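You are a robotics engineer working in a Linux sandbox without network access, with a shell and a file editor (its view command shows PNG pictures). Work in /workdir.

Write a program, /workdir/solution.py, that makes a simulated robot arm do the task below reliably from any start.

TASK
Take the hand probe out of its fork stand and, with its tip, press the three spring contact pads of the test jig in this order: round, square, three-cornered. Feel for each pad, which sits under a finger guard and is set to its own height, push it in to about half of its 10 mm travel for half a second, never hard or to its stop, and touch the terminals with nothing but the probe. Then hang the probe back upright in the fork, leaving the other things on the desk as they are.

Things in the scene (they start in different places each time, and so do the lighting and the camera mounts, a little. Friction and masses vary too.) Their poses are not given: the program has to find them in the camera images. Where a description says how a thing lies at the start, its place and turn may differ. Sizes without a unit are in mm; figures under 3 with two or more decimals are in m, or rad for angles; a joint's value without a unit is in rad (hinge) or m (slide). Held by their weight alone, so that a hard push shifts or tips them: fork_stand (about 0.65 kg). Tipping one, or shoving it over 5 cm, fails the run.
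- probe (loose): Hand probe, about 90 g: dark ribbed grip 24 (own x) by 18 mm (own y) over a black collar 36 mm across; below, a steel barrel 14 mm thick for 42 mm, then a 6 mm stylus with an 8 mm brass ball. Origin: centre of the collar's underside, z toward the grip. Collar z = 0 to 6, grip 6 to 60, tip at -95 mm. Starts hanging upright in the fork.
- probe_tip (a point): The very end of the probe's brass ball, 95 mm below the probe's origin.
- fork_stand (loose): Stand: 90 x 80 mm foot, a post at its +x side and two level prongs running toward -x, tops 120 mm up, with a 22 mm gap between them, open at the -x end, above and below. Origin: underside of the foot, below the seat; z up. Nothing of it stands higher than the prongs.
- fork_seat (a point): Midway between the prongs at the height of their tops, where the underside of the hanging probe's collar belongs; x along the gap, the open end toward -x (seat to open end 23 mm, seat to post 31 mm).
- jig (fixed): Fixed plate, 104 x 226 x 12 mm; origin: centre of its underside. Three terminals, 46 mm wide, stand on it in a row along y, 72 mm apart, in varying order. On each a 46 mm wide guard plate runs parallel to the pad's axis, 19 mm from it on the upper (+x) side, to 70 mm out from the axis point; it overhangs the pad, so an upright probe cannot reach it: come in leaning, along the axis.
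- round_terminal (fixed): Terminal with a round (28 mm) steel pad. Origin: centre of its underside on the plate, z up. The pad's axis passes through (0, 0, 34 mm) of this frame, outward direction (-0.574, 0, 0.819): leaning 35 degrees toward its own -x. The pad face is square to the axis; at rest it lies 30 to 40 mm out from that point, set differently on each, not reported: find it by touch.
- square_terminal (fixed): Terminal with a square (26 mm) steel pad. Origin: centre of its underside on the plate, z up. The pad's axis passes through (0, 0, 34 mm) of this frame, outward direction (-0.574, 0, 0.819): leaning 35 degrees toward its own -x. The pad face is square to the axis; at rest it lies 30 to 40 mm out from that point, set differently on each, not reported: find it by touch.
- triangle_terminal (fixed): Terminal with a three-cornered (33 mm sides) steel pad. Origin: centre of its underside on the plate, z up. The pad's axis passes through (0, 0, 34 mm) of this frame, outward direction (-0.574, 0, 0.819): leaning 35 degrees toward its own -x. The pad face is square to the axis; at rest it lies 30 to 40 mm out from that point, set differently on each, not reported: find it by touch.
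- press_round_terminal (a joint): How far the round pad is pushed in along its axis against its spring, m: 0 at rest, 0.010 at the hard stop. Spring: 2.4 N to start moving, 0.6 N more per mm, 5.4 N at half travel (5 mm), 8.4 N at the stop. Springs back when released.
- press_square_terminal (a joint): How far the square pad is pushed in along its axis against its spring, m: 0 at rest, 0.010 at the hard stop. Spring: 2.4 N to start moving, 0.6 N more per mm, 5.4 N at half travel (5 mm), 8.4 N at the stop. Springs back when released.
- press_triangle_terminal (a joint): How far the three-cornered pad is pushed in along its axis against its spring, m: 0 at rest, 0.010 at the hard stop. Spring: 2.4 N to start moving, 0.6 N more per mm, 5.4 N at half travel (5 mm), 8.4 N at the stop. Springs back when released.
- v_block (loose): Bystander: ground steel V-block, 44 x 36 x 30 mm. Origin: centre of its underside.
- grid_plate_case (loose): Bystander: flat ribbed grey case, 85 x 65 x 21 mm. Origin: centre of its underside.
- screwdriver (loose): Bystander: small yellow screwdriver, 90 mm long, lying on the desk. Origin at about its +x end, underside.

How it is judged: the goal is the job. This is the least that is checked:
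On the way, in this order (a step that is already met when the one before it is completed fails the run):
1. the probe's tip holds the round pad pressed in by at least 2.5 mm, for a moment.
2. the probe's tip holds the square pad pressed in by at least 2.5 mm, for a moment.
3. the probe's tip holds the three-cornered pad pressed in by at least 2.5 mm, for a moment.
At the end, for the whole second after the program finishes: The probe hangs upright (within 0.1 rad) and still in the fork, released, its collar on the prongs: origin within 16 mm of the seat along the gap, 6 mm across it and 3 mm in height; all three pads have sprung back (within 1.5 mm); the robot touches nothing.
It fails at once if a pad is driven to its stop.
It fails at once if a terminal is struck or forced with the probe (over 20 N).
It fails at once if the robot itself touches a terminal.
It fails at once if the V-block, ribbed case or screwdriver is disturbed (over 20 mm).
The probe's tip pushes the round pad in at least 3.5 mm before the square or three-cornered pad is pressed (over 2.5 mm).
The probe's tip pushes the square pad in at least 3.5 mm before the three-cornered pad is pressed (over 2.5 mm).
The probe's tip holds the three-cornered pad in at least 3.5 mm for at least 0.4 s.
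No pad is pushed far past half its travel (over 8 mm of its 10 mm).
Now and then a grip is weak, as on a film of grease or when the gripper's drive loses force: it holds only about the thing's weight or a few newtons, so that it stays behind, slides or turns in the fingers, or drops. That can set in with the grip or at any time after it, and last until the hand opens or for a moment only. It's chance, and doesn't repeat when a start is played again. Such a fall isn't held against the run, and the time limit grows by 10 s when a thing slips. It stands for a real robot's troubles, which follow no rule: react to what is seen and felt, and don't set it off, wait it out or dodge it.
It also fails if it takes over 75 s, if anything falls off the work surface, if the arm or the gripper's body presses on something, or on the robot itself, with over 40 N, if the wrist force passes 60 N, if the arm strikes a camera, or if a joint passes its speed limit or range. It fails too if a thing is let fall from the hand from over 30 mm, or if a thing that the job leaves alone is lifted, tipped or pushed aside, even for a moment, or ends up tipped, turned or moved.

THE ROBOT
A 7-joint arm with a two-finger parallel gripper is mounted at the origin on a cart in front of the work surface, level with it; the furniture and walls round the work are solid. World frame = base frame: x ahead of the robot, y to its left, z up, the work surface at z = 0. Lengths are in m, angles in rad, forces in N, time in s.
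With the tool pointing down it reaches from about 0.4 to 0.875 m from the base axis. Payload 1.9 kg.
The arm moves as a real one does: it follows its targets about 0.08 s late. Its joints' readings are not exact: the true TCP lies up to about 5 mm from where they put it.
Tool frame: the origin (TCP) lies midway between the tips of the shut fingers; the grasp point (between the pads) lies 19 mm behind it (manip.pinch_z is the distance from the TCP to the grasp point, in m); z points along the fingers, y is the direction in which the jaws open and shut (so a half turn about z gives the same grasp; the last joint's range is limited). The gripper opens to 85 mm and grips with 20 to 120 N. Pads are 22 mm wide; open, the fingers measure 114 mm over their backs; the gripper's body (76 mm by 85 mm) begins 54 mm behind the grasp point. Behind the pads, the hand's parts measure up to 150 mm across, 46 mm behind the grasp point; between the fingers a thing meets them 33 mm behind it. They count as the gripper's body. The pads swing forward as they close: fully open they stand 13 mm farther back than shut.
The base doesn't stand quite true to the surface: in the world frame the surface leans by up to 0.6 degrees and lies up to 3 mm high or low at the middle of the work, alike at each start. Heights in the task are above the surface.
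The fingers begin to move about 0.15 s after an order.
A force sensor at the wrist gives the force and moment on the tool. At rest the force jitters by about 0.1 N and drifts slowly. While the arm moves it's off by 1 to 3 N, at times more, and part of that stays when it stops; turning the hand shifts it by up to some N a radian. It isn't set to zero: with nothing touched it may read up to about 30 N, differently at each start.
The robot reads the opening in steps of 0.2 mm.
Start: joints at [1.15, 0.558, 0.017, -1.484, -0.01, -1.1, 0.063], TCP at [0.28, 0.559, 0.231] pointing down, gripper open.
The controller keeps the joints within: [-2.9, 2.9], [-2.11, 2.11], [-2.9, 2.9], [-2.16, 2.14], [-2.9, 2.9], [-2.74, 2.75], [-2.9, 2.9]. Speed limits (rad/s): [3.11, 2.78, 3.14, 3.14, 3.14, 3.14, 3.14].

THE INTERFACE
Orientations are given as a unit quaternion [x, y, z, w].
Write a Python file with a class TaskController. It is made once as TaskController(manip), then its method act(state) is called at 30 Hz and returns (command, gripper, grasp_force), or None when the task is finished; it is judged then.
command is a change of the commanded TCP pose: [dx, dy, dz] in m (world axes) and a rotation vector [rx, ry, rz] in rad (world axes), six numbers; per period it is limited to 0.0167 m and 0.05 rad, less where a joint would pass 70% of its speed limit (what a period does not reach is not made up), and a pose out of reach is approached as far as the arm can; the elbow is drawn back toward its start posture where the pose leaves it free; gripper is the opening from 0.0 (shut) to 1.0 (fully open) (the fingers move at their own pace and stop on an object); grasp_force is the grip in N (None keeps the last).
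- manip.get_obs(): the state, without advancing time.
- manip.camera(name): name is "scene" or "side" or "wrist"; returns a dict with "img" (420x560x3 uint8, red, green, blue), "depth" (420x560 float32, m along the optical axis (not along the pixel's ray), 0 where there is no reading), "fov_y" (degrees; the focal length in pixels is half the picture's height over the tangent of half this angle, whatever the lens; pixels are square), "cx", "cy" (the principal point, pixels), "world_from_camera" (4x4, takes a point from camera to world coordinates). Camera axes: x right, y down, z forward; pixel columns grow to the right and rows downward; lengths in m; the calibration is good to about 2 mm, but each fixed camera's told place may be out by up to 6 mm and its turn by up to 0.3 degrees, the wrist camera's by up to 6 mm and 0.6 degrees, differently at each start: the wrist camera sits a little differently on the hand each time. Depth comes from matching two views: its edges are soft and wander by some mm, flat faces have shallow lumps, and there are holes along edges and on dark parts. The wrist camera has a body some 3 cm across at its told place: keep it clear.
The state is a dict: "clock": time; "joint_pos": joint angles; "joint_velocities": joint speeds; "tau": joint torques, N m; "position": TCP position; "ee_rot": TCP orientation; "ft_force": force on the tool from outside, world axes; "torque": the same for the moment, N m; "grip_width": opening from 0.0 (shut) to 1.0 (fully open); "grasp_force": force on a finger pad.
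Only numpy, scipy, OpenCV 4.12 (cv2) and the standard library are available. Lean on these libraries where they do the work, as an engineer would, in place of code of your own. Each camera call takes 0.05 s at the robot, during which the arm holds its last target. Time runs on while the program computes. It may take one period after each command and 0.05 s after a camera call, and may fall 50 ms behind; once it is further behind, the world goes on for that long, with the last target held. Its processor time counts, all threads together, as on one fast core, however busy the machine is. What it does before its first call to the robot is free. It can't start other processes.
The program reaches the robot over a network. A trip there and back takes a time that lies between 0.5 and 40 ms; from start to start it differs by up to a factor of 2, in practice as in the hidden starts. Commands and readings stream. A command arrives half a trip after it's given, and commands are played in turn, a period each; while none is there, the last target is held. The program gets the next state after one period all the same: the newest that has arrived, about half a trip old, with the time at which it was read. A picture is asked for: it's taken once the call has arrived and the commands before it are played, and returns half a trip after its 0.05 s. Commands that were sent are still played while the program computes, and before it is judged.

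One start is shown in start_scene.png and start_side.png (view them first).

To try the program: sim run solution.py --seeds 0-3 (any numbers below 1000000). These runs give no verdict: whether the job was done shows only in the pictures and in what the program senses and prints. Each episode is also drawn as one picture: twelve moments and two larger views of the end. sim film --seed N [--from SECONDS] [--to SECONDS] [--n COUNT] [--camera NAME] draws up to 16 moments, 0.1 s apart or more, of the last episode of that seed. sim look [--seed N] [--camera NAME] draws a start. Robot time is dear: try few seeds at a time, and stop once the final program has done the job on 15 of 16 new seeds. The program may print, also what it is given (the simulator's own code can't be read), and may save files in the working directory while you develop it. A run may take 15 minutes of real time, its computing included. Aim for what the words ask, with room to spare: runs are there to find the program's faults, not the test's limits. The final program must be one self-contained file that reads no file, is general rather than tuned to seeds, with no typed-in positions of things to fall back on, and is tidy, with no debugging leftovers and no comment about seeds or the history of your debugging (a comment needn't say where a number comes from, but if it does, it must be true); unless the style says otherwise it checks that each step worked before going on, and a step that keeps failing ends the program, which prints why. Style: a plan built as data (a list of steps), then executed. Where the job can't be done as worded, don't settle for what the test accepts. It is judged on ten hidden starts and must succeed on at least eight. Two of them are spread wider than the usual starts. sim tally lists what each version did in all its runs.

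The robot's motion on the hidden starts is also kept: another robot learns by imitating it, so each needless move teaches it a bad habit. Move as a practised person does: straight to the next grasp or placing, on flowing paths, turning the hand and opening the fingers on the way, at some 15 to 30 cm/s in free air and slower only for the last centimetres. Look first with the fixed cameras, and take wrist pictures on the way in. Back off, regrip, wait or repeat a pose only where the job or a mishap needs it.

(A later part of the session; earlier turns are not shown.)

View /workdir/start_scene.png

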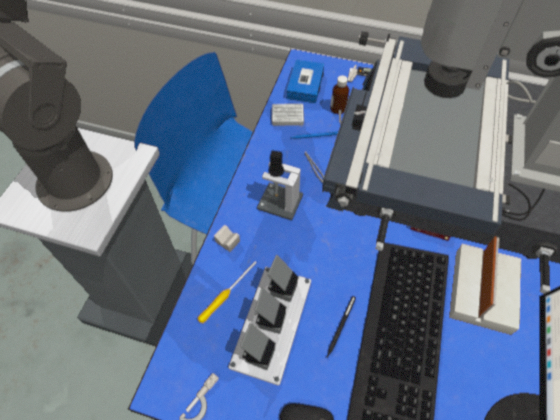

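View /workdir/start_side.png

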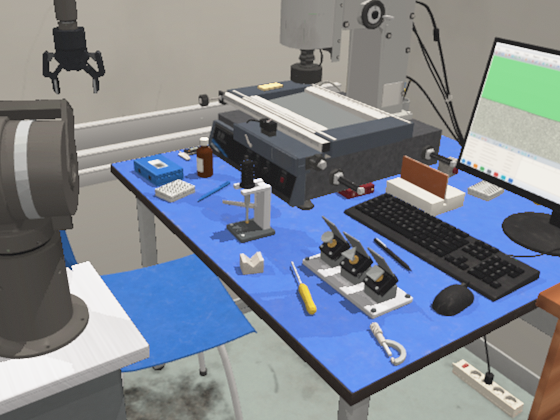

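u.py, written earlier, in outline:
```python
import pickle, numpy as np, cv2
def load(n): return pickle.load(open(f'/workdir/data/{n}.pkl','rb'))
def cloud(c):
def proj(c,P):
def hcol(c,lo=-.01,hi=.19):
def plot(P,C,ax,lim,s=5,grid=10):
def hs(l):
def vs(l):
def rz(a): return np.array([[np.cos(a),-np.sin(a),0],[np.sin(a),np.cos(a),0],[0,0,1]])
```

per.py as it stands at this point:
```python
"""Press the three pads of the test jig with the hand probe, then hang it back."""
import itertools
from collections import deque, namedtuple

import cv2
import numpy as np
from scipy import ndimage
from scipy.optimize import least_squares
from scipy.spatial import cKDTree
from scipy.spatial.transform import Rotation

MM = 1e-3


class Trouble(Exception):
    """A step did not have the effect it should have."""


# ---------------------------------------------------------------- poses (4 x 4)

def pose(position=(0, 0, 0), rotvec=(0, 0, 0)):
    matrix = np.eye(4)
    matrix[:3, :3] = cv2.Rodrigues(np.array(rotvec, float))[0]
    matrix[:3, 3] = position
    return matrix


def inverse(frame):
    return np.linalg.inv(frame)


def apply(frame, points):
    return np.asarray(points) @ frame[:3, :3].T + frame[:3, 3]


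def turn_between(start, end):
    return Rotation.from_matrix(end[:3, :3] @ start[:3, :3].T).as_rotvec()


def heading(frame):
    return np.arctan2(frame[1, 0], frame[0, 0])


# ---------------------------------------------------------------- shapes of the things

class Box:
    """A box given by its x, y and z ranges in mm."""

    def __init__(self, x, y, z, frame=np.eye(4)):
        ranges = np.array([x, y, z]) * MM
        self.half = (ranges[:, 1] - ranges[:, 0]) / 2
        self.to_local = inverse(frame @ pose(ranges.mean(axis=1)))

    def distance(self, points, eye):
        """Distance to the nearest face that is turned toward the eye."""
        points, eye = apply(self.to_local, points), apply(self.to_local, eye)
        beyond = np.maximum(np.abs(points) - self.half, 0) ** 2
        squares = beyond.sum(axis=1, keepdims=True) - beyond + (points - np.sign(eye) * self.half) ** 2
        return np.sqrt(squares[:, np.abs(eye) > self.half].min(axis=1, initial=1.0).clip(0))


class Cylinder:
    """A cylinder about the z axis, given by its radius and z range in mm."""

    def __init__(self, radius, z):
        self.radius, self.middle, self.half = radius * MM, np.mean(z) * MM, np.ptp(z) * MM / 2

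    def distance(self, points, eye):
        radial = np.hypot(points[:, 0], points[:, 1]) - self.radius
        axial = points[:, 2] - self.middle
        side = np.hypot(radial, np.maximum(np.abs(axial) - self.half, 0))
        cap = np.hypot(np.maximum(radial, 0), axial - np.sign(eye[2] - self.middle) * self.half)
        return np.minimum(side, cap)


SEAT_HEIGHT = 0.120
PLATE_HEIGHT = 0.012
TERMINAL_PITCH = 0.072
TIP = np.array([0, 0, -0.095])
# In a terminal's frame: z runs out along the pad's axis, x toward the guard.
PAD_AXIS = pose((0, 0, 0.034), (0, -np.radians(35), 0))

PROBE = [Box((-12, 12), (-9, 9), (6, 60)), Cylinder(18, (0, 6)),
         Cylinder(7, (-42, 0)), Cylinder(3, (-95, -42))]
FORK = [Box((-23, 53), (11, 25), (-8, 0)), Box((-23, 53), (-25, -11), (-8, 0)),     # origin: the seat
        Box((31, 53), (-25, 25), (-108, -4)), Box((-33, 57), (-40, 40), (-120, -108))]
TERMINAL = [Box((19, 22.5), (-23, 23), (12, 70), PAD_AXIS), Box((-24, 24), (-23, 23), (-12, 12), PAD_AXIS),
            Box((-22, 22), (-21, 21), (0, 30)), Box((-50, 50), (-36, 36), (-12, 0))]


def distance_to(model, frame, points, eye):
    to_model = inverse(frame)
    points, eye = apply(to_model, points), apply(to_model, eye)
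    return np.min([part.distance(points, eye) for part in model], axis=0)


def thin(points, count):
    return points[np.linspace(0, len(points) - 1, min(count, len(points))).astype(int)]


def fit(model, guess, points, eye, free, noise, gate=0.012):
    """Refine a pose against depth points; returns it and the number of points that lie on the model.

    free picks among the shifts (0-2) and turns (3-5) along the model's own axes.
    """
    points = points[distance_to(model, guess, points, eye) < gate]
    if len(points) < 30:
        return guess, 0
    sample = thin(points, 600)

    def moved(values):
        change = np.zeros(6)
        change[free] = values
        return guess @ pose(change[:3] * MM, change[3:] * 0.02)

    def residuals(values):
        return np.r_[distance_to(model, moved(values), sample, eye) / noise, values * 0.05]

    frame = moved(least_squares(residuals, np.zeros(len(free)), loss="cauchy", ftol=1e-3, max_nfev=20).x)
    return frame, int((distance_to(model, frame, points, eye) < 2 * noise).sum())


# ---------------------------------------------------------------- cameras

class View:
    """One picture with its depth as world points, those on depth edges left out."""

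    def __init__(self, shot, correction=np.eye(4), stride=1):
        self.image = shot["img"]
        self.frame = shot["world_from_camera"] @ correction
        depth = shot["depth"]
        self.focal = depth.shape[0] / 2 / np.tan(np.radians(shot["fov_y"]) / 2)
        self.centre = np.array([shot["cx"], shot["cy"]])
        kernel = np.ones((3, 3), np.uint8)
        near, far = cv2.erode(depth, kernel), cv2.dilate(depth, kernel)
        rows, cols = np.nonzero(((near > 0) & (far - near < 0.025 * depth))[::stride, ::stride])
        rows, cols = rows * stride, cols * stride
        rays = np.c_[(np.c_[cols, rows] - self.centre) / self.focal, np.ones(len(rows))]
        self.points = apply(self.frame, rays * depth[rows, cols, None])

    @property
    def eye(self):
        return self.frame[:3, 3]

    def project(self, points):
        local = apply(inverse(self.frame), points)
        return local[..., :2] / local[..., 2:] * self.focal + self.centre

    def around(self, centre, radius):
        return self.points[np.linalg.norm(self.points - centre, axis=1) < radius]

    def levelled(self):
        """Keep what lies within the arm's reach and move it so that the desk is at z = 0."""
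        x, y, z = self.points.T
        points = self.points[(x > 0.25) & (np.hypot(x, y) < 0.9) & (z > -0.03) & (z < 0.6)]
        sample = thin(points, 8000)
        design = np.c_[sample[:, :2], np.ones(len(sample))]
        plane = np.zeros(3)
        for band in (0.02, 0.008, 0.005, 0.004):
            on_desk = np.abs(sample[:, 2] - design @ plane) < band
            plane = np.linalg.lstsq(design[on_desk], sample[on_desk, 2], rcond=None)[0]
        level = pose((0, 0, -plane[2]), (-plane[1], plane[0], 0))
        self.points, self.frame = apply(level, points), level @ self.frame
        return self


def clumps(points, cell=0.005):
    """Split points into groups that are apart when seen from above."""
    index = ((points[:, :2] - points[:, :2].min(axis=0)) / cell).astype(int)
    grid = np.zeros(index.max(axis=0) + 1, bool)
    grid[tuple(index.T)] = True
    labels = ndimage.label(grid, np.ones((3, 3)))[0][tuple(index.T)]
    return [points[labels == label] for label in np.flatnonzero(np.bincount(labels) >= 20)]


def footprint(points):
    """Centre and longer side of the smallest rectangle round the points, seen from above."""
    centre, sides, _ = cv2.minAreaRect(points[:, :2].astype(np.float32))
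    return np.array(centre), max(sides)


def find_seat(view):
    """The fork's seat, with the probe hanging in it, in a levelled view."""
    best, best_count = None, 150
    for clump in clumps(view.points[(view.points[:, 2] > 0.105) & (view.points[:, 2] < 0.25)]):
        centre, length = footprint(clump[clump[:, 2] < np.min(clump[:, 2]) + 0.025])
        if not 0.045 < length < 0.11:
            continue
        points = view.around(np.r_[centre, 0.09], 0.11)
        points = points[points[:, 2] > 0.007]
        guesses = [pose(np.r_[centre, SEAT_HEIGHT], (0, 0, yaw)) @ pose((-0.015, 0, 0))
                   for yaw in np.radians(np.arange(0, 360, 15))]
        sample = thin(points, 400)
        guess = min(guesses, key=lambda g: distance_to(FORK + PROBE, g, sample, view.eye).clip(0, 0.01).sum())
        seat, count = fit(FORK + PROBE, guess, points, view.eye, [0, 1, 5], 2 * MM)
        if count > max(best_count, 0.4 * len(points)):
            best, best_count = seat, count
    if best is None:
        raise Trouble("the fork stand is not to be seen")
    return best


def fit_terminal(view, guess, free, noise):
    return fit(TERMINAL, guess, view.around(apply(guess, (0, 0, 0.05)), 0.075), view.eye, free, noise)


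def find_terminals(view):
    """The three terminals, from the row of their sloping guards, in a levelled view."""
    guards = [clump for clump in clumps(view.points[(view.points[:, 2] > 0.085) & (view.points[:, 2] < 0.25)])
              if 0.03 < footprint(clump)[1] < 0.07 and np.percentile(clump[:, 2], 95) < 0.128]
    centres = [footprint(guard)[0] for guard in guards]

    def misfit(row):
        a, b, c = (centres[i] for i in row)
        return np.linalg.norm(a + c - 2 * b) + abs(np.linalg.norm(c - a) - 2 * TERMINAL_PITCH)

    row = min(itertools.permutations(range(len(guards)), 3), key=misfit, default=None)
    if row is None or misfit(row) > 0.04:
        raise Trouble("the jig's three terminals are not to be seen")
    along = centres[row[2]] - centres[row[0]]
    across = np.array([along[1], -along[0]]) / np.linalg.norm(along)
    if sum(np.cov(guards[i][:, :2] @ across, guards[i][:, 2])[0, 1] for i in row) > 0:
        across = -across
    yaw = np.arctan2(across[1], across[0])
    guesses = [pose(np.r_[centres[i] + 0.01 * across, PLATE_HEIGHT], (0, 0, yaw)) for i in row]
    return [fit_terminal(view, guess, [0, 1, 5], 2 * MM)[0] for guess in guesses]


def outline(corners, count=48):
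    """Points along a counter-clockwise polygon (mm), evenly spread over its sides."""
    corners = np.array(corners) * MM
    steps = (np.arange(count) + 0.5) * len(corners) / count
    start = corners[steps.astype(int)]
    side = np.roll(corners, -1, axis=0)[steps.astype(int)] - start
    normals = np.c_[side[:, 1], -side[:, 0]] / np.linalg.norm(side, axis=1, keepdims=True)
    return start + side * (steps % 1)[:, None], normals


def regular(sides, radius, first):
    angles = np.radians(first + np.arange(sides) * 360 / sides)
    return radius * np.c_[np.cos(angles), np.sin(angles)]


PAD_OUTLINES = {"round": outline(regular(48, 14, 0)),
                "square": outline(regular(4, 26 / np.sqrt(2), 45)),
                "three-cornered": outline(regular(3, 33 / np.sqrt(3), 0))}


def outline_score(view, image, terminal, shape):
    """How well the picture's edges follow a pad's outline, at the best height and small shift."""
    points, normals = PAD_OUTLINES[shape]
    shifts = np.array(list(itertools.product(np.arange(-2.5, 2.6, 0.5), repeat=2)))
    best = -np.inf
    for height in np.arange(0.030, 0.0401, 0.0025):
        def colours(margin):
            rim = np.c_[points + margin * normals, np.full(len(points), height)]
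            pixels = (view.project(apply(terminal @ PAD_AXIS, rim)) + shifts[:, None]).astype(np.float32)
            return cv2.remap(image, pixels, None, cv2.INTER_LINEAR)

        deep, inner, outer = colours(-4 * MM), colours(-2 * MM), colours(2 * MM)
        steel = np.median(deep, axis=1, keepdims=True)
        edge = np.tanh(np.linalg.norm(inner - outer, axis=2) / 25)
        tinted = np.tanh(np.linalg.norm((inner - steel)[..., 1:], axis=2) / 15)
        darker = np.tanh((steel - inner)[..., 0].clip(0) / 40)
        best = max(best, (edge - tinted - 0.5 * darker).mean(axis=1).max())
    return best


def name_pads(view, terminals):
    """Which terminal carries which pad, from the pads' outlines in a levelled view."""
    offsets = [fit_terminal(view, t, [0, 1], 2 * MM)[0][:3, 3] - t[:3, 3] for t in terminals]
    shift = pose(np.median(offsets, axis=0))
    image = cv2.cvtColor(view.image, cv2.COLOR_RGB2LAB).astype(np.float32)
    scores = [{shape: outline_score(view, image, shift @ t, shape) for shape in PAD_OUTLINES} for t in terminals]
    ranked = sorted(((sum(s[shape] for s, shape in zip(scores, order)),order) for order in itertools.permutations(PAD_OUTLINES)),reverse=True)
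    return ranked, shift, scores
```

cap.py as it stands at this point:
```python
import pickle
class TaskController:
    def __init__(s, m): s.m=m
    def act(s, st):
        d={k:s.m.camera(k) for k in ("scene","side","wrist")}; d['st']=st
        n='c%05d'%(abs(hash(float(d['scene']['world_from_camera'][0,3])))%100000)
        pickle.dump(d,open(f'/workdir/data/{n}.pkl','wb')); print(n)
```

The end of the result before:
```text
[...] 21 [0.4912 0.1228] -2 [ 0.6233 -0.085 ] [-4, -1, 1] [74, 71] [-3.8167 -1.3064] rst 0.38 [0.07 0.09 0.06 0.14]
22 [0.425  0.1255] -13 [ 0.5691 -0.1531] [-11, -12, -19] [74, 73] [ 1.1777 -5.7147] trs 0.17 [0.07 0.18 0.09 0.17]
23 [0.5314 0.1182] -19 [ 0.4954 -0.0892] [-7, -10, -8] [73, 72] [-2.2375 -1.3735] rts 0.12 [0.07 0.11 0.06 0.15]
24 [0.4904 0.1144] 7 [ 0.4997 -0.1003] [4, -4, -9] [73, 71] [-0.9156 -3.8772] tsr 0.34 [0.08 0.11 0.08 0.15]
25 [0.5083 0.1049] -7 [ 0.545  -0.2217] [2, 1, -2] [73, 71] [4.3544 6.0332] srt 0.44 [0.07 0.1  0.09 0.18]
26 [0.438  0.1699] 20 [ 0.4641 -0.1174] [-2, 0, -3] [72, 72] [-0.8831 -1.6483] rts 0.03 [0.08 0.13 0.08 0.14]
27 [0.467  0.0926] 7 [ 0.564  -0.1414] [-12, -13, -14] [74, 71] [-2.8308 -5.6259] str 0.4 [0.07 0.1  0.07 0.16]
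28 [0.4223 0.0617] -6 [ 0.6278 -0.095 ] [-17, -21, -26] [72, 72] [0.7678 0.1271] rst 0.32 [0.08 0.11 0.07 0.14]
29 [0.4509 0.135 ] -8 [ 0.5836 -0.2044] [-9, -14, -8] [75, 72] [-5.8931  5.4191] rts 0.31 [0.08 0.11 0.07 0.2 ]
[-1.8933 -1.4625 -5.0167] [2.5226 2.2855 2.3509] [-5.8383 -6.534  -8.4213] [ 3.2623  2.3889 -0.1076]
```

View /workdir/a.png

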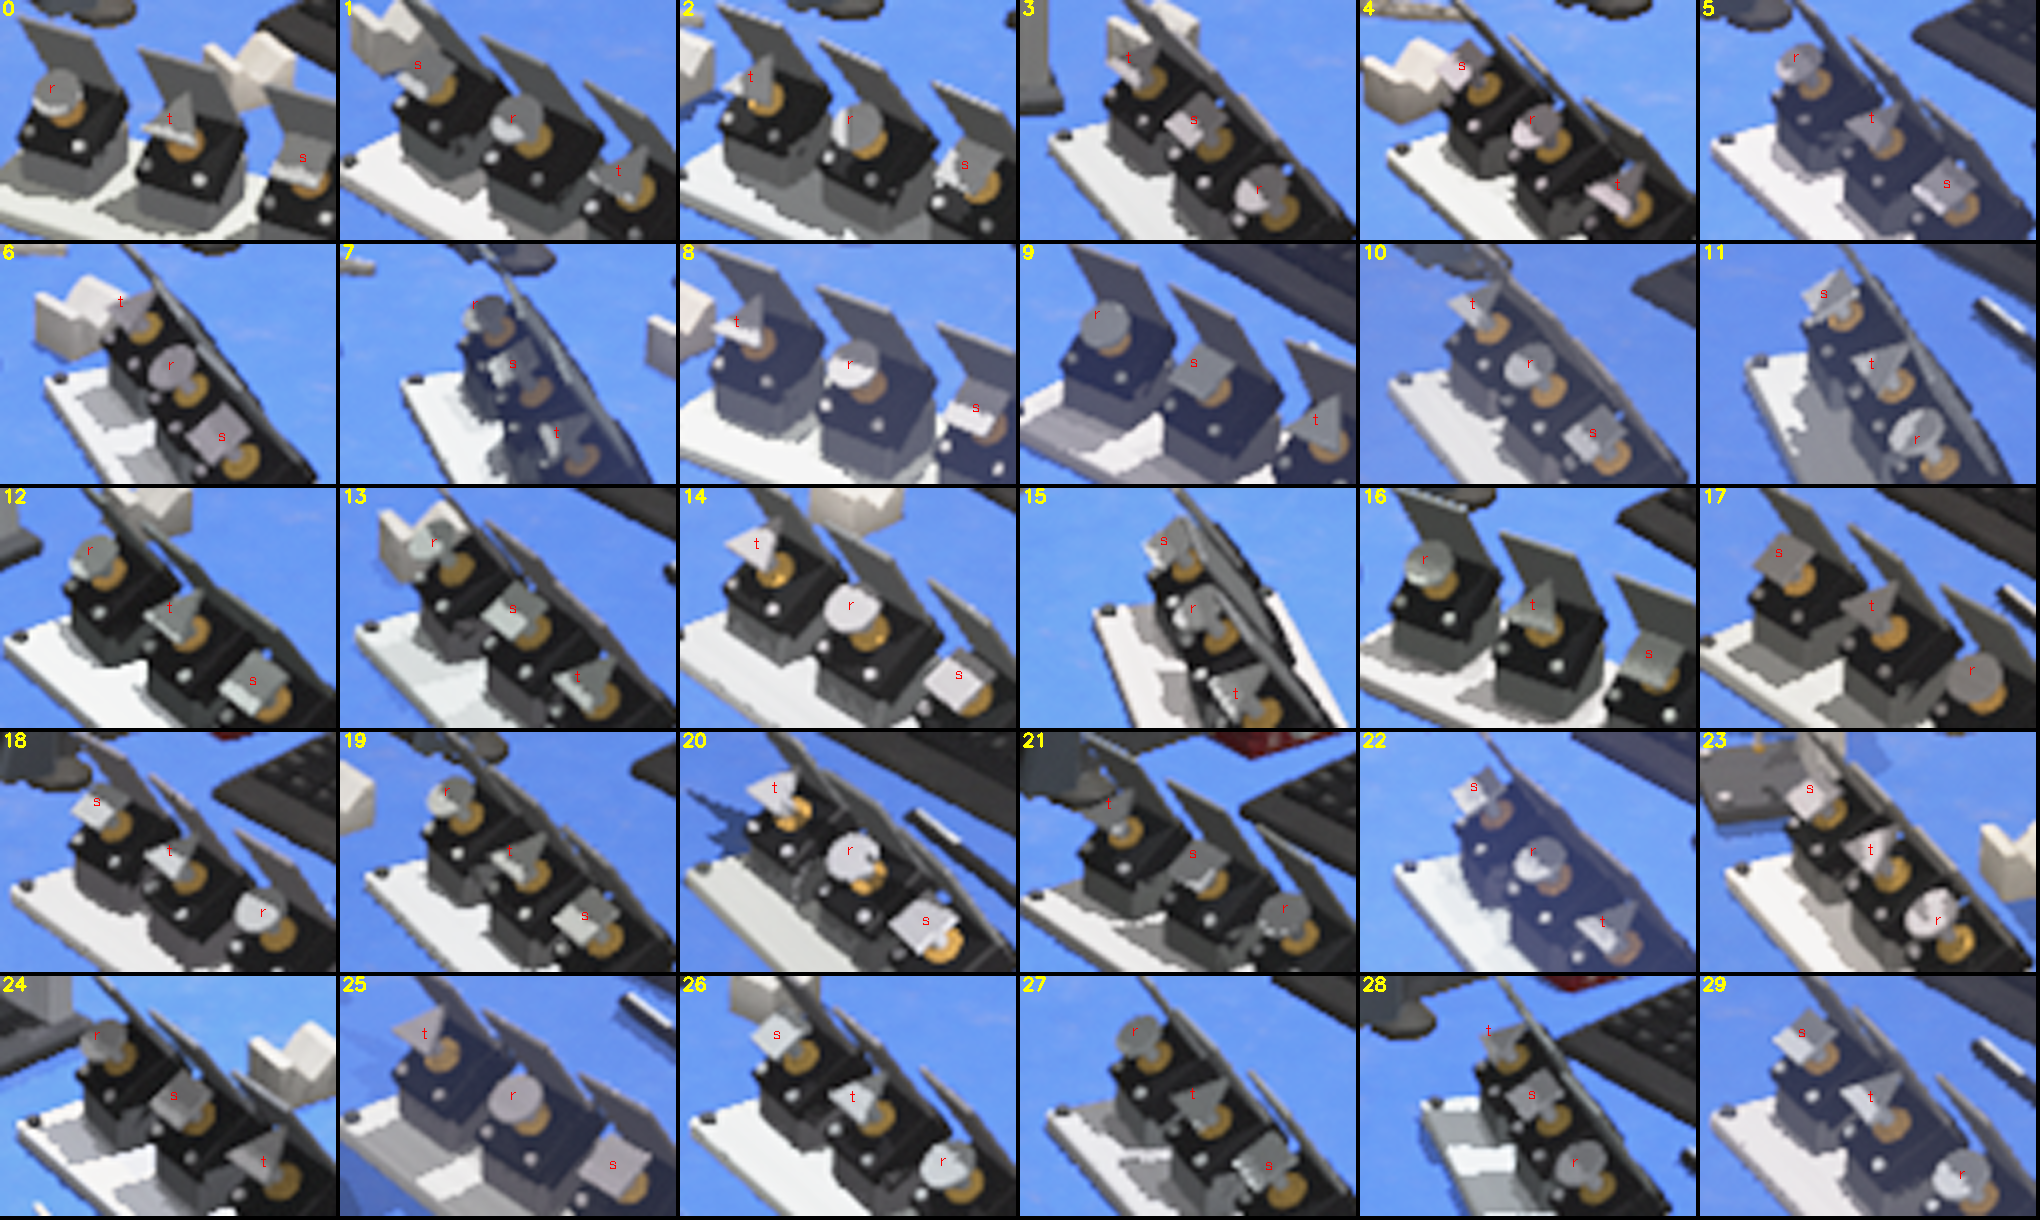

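```bash
cd /workdir; python3 - <<'E'
s=open('per.py').read()
s=s[:s.index("    ranked = sorted(")]+'''    order = max(itertools.permutations(PAD_OUTLINES), key=lambda names: sum(s[n] for s, n in zip(scores, names)))
    return dict(zip(order, terminals))
'''
open('p1.py','w').write(s)
E
cat > p2.py <<'E'


def wrist_camera_correction(shot, hand):
    """The wrist camera's mounting error, from where it sees the pads of the fully open fingers."""
    view = View(shot)
    points = apply(inverse(hand), view.around(hand[:3, 3], 0.08))
    points = points[(points[:, 2] > -0.042) & (points[:, 2] < 0) & (np.abs(points[:, 0]) < 0.025)]
    if len(points) < 200:
        raise Trouble("the wrist camera does not see the fingers")
    x, y, z = points.T
    flank = np.median(x[x > np.percentile(x, 95) - 1.5 * MM])
    face = np.median(y[(y < 0) & (x < flank - 8 * MM)])
    end = np.percentile(z[np.abs(y - face) < 1.5 * MM], 99.5)
    error = np.array([flank, face, end]) - OPEN_PAD_CORNER
    return pose(-view.frame[:3, :3].T @ hand[:3, :3] @ error)


# ---------------------------------------------------------------- the arm

PERIOD = 1 / 30
FULL_OPENING = 0.085
OPEN_PAD_CORNER = np.array([0.011, -FULL_OPENING / 2, -0.013])      # tool frame
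SHOULDER = np.array([0, 0, 0.301])
WRIST = np.array([0, 0, -0.322])                                    # tool frame
FOLDED_REACH = 0.455                # shoulder to wrist with the elbow a little short of its limit
HAND_SPHERES = [((0.08, 0.02, -0.144), 0.025), ((0, 0, -0.11), 0.055),      # camera, body, knuckles
                ((0, 0.04, -0.065), 0.025), ((0, -0.04, -0.065), 0.025)]
TURN_SPEED = 1.1


class Arm:
    """Moves a lead pose along straight lines; the commands follow its running mean, so corners flow."""

    WEIGHTS = np.hanning(13)[1:-1] / 6

    def __init__(self, state):
        self.forces = deque(maxlen=12)
        self.read(state)
        self.sent = self.hand
        self.opening, self.grip_force = FULL_OPENING, None
        self.watch = None
        self.halt()

    def read(self, state):
        self.state = state
        self.hand = pose(state["position"], Rotation.from_quat(state["ee_rot"]).as_rotvec())
        self.width = state["grip_width"] * FULL_OPENING
        self.forces.append(np.array(state["ft_force"]))

    def force(self, samples):
        return np.mean(list(self.forces)[-samples:], axis=0)

    def halt(self):
        self.lead = self.sent
        self.trail = deque([self.sent] * len(self.WEIGHTS), maxlen=len(self.WEIGHTS))

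    def tick(self):
        self.trail.append(self.lead)
        trail = np.array(self.trail)
        target = pose(self.WEIGHTS @ trail[:, :3, 3],
                      Rotation.from_matrix(trail[:, :3, :3]).mean(self.WEIGHTS).as_rotvec())
        command = np.r_[target[:3, 3] - self.sent[:3, 3], turn_between(self.sent, target)]
        self.sent = target
        yield command, self.opening / FULL_OPENING, self.grip_force
        if self.watch:
            self.watch()

    def wait(self, seconds):
        for _ in range(round(seconds / PERIOD)):
            yield from self.tick()

    def settle(self):
        yield from self.wait(0.45)

    def glide(self, goal, speed, pivot=(0, 0, 0), until=None, part=1.0):
        """Lead the hand toward a pose, the tool point pivot going straight; True if until() cut it short."""
        start = self.lead
        origin, end, turn = apply(start, pivot), apply(goal, pivot), turn_between(start, goal)
        length = max(np.linalg.norm(end - origin), np.linalg.norm(goal[:3, 3] - start[:3, 3]))
        seconds = part * max(length / speed, np.linalg.norm(turn) / TURN_SPEED)
        for share in np.linspace(0, part, max(round(seconds / PERIOD), 1) + 1)[1:]:
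            self.lead = pose(rotvec=turn * share) @ start
            self.lead[:3, 3] += origin + (end - origin) * share - apply(self.lead, pivot)
            yield from self.tick()
            if until and until():
                return True
        return False


# ---------------------------------------------------------------- the job

FAST, MEDIUM, SLOW, FEEL = 0.26, 0.12, 0.04, 0.012
GRIP_HEIGHT = 0.034
GRIP_FORCE = 80
APPROACH_OPENING = 0.056
LIFT = 0.12
ENTRY, STANDOFF, SEARCH_FROM, SEARCH_TO = 0.115, 0.056, 0.046, 0.018
PRELOAD, STIFFNESS, HALF_TRAVEL = 2.4, 600, 0.005
Step = namedtuple("Step", "name action arguments", defaults=[()])


def probe_on_axis(terminal, out):
    """The probe's pose with its tip on a pad's axis, its +y side toward the guard."""
    return terminal @ PAD_AXIS @ pose((0, 0, out - TIP[2]), (0, 0, -np.pi / 2))


def hand_on_probe(slant, pinch):
    """The hand's pose in the probe's frame: jaws along x, leaning over toward +y, the camera underneath."""
    upright = np.eye(4)
    upright[:3, :3] = [[0, 1, 0], [1, 0, 0], [0, 0, -1]]
    return pose((0, 0, GRIP_HEIGHT), (-slant, 0, 0)) @ upright @ pose((0, 0, pinch))


def choose_grasp(seat, terminals, obstacles, pinch):
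    """The least slant that keeps the pads within the elbow's range and the least twist that clears the furniture."""
    for slant in np.radians(np.arange(35, 56, 2.5)):
        grasp = hand_on_probe(slant, pinch)
        wrists = [apply(probe_on_axis(t, out) @ grasp, WRIST) for t in terminals for out in (0.025, 0.07, ENTRY)]
        if np.linalg.norm(wrists - SHOULDER, axis=1).min() > FOLDED_REACH:
            break
    tree = cKDTree(obstacles)

    def room(twist):
        hands = [seat @ pose(rotvec=(0, 0, twist)) @ grasp @ pose((0, 0, -back)) for back in (0, 0.04, 0.08)]
        gap = min(tree.query(apply(hand, centre))[0] - radius for hand in hands for centre, radius in HAND_SPHERES)
        return min(gap, 0.015) - 0.005 * abs(twist)

    return pose(rotvec=(0, 0, max(np.radians(np.arange(-25, 26, 5)), key=room))) @ grasp


class TaskController:
    def __init__(self, manip):
        self.manip = manip
        self.arm = None
        self.run = self.execute([
            Step("survey the desk", self.survey),
            Step("grip the probe", self.grip_probe),
            Step("lift the probe out", self.lift_probe),
            Step("press the round pad", self.press, ("round",)),
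            Step("press the square pad", self.press, ("square",)),
            Step("press the three-cornered pad", self.press, ("three-cornered",)),
            Step("hang the probe", self.hang_probe),
            Step("let go", self.let_go),
        ])

    def act(self, state):
        if self.arm is None:
            self.arm = Arm(state)
        self.arm.read(state)
        return next(self.run, None)

    def execute(self, plan):
        for step in plan:
            print(step.name, self.arm.state['clock'])
            try:
                yield from step.action(*step.arguments)
            except Trouble as t:
                print(t); return

    def wrist_view(self):
        return View(self.manip.camera("wrist"), self.correction, stride=2)

    def survey(self):
        scene, side, wrist = (self.manip.camera(name) for name in ("scene", "side", "wrist"))
        self.correction = wrist_camera_correction(wrist, self.arm.hand)
        scene, side = View(scene).levelled(), View(side).levelled()
        self.seat = find_seat(scene)
        self.terminals = name_pads(side, find_terminals(scene))
        points = scene.points
        obstacles = points[(points[:, 2] > 0.1) & (np.linalg.norm(points[:, :2] - self.seat[:2, 3], axis=1) > 0.055)]
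        self.grasp = choose_grasp(self.seat, self.terminals.values(), obstacles, self.manip.pinch_z)
        self.at_jig = False
        print(self.grasp)
        yield from self.arm.tick()

    def grip_probe(self):
        arm = self.arm
        arm.opening = APPROACH_OPENING
        yield from arm.glide(self.seat @ self.grasp @ pose((0, 0, -0.09)), FAST)
        yield from arm.glide(self.seat @ self.grasp @ pose((0, 0, -0.055)), MEDIUM)
        view = self.wrist_view()
        seat, count = fit(FORK + PROBE, self.seat, view.around(self.seat[:3, 3], 0.14), view.eye, [0, 1, 2, 5], MM, 0.02)
        print(count, seat[:3,3]-self.seat[:3,3], heading(seat)-heading(self.seat))
        shift = pose(seat[:3, 3] - self.seat[:3, 3])
        self.terminals = {name: shift @ t for name, t in self.terminals.items()}
        self.seat = seat
        yield from arm.glide(seat @ self.grasp @ pose((0, 0, -0.02)), MEDIUM)
        yield from arm.glide(seat @ self.grasp, 0.07)
        yield from arm.wait(0.25)
        arm.opening, arm.grip_force = 0, GRIP_FORCE
        yield from arm.wait(1)
        print(arm.width, arm.state['grasp_force'], arm.hand[:3,3]-arm.sent[:3,3])
        self.wrist_view()

    def lift_probe(self):
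        arm = self.arm
        yield from arm.glide(pose((0, 0, 0.015)) @ self.seat @ self.grasp, 0.07)
        yield from arm.glide(pose((0, 0, LIFT)) @ self.seat @ self.grasp, 0.2)
        self.wrist_view()

    def press(self, name):
        arm = self.arm
        terminal = self.terminals[name]
        tip = apply(inverse(self.grasp), TIP)
        at = lambda out: probe_on_axis(terminal, out) @ self.grasp
        if not self.at_jig:
            yield from arm.glide(at(ENTRY), FAST, tip, part=0.75)
            self.wrist_view()
            yield from arm.glide(at(ENTRY), FAST, tip)
            self.wrist_view()
            yield from arm.glide(at(0.08), MEDIUM, tip)
            self.at_jig = True
        else:
            yield from arm.glide(at(STANDOFF), 0.16, tip)
        self.wrist_view()
        yield from arm.glide(at(SEARCH_FROM), 0.06, tip)
        yield from arm.glide(at(SEARCH_FROM-.004), FEEL, tip)
        axis = (terminal @ PAD_AXIS)[:3, 2]
        zero = arm.force(4)
        push = lambda n: (arm.force(n) - zero) @ axis
        if not (yield from arm.glide(at(SEARCH_TO), FEEL, tip, until=lambda: push(2) > 1.8)):
            raise Trouble("no pad")
        out = apply(inverse(terminal @ PAD_AXIS), apply(arm.hand, tip))[2]
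        yield from arm.glide(at(out - HALF_TRAVEL), FEEL, tip)
        yield from arm.wait(0.8)
        print(name, out, push(5), apply(inverse(terminal @ PAD_AXIS), apply(arm.hand, tip)))
        yield from arm.glide(at(STANDOFF), 0.08, tip)
        self.last = terminal

    def hang_probe(self):
        arm = self.arm
        tip = apply(inverse(self.grasp), TIP)
        at = lambda up: pose((0, 0, up)) @ self.seat @ self.grasp
        yield from arm.glide(probe_on_axis(self.last, ENTRY) @ self.grasp, 0.18, tip)
        yield from arm.glide(at(LIFT), FAST, tip)
        yield from arm.glide(at(LIFT-.015), 0.06, tip)
        self.wrist_view()
        yield from arm.glide(at(0.01), MEDIUM, tip)
        yield from arm.glide(at(0), 0.02, tip)
        yield from arm.settle()

    def let_go(self):
        arm = self.arm
        arm.opening = APPROACH_OPENING
        yield from arm.wait(0.5)
        yield from arm.glide(arm.lead @ pose((0, 0, -0.07)), 0.15)
        yield from arm.settle()
        self.wrist_view()
E
cat > dbg.py <<'E'


import pickle as _pk, time as _tm
class _M:
    def __init__(s,m,o): s.m=m; s.o=o; s.pinch_z=m.pinch_z
    def camera(s,n):
        c=s.m.camera(n); s.o.shots.append(dict(c,name=n,clock=s.o.arm.state['clock'],hand=s.o.arm.hand)); return c
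    def get_obs(s): return s.m.get_obs()
_T=TaskController
class TaskController(_T):
    def __init__(s,m):
        s.shots=[];s.log=[];_T.__init__(s,_M(m,s))
    def act(s,st):
        try: c=_T.act(s,st)
        except Exception:
            import traceback; print(traceback.format_exc()); c=None
        s.log.append(dict(st,sent=s.arm.sent,hand=s.arm.hand))
        if c is None:
            n='r%05d'%(abs(hash(float(s.shots[0]['world_from_camera'][0,3])))%100000)
            keep={k:v for k,v in vars(s).items() if k in('seat','grasp','terminals','correction','held')}
            _pk.dump(dict(log=s.log,shots=s.shots,**keep),open(f'/workdir/data/{n}.pkl','wb'));print('FILE',n)
        return c
E
cat > go.sh <<'E'
#!/bin/bash
cat p1.py p2.py > solution.py; cat solution.py $2 dbg.py > dev.py
sim run dev.py --seeds $1 > out.txt; grep -v FILE out.txt
awk '/^seed [0-9]+:/{s=$2} /FILE/{print s,$2}' out.txt | tr -d : | while read s n; do mv data/$n.pkl data/run$s.pkl; done
E
chmod +x go.sh; ./go.sh 0
cat > sh.py <<'E'
import sys
from u import *
d=load('run'+sys.argv[1]);r=[]
for c in d['shots'][3:]:
    im=c['img'][...,::-1].copy();cv2.putText(im,'%.1f'%c['clock'],(5,410),0,.7,(0,255,255),2);r.append(im)
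cv2.imwrite('a.png',vs([hs(r[i:i+4]) for i in range(0,len(r),4)]))
E
python3 sh.py 0
```

View /workdir/a.png

```text
seed 0: ran (24.42 s, 0.11 s of it while the program computed)
  peaks (forces smoothed over 0.04 s; joint_speed as a share of its limit): {'wrist_N': 7.39, 'joint_speed': 0.23}
  printed:
    survey the desk 0.0
    [[ 0.          1.          0.          0.        ]
     [ 0.70710678  0.         -0.70710678 -0.0132229 ]
     [-0.70710678  0.         -0.70710678  0.0207771 ]
     [ 0.          0.          0.          1.        ]]
    grip the probe 0.3083
    4238 [ 0.0011059  -0.00036702 -0.00491005] 0.0075675886571245354
    0.022744964871194377 78.47376465797424 [ 0.00039437 -0.00136382  0.00132124]
    lift the probe out 3.9667
    press the round pad 4.7583
    round 0.03442594859972442 5.914743157220732 [ 8.04281339e-04 -9.36490224e-05  2.89733747e-02]
    press the square pad 9.575
    square 0.02819284050249163 5.100647136950787 [0.00073191 0.00041355 0.02370432]
    press the three-cornered pad 13.4667
    three-cornered 0.02861001698468668 5.728092018501875 [-0.00085186  0.0004544   0.02326072]
    hang the probe 17.7583
    let go 21.625
seed 0 drawn, picture: /workdir/pics/film_32_0.png
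1 run
```

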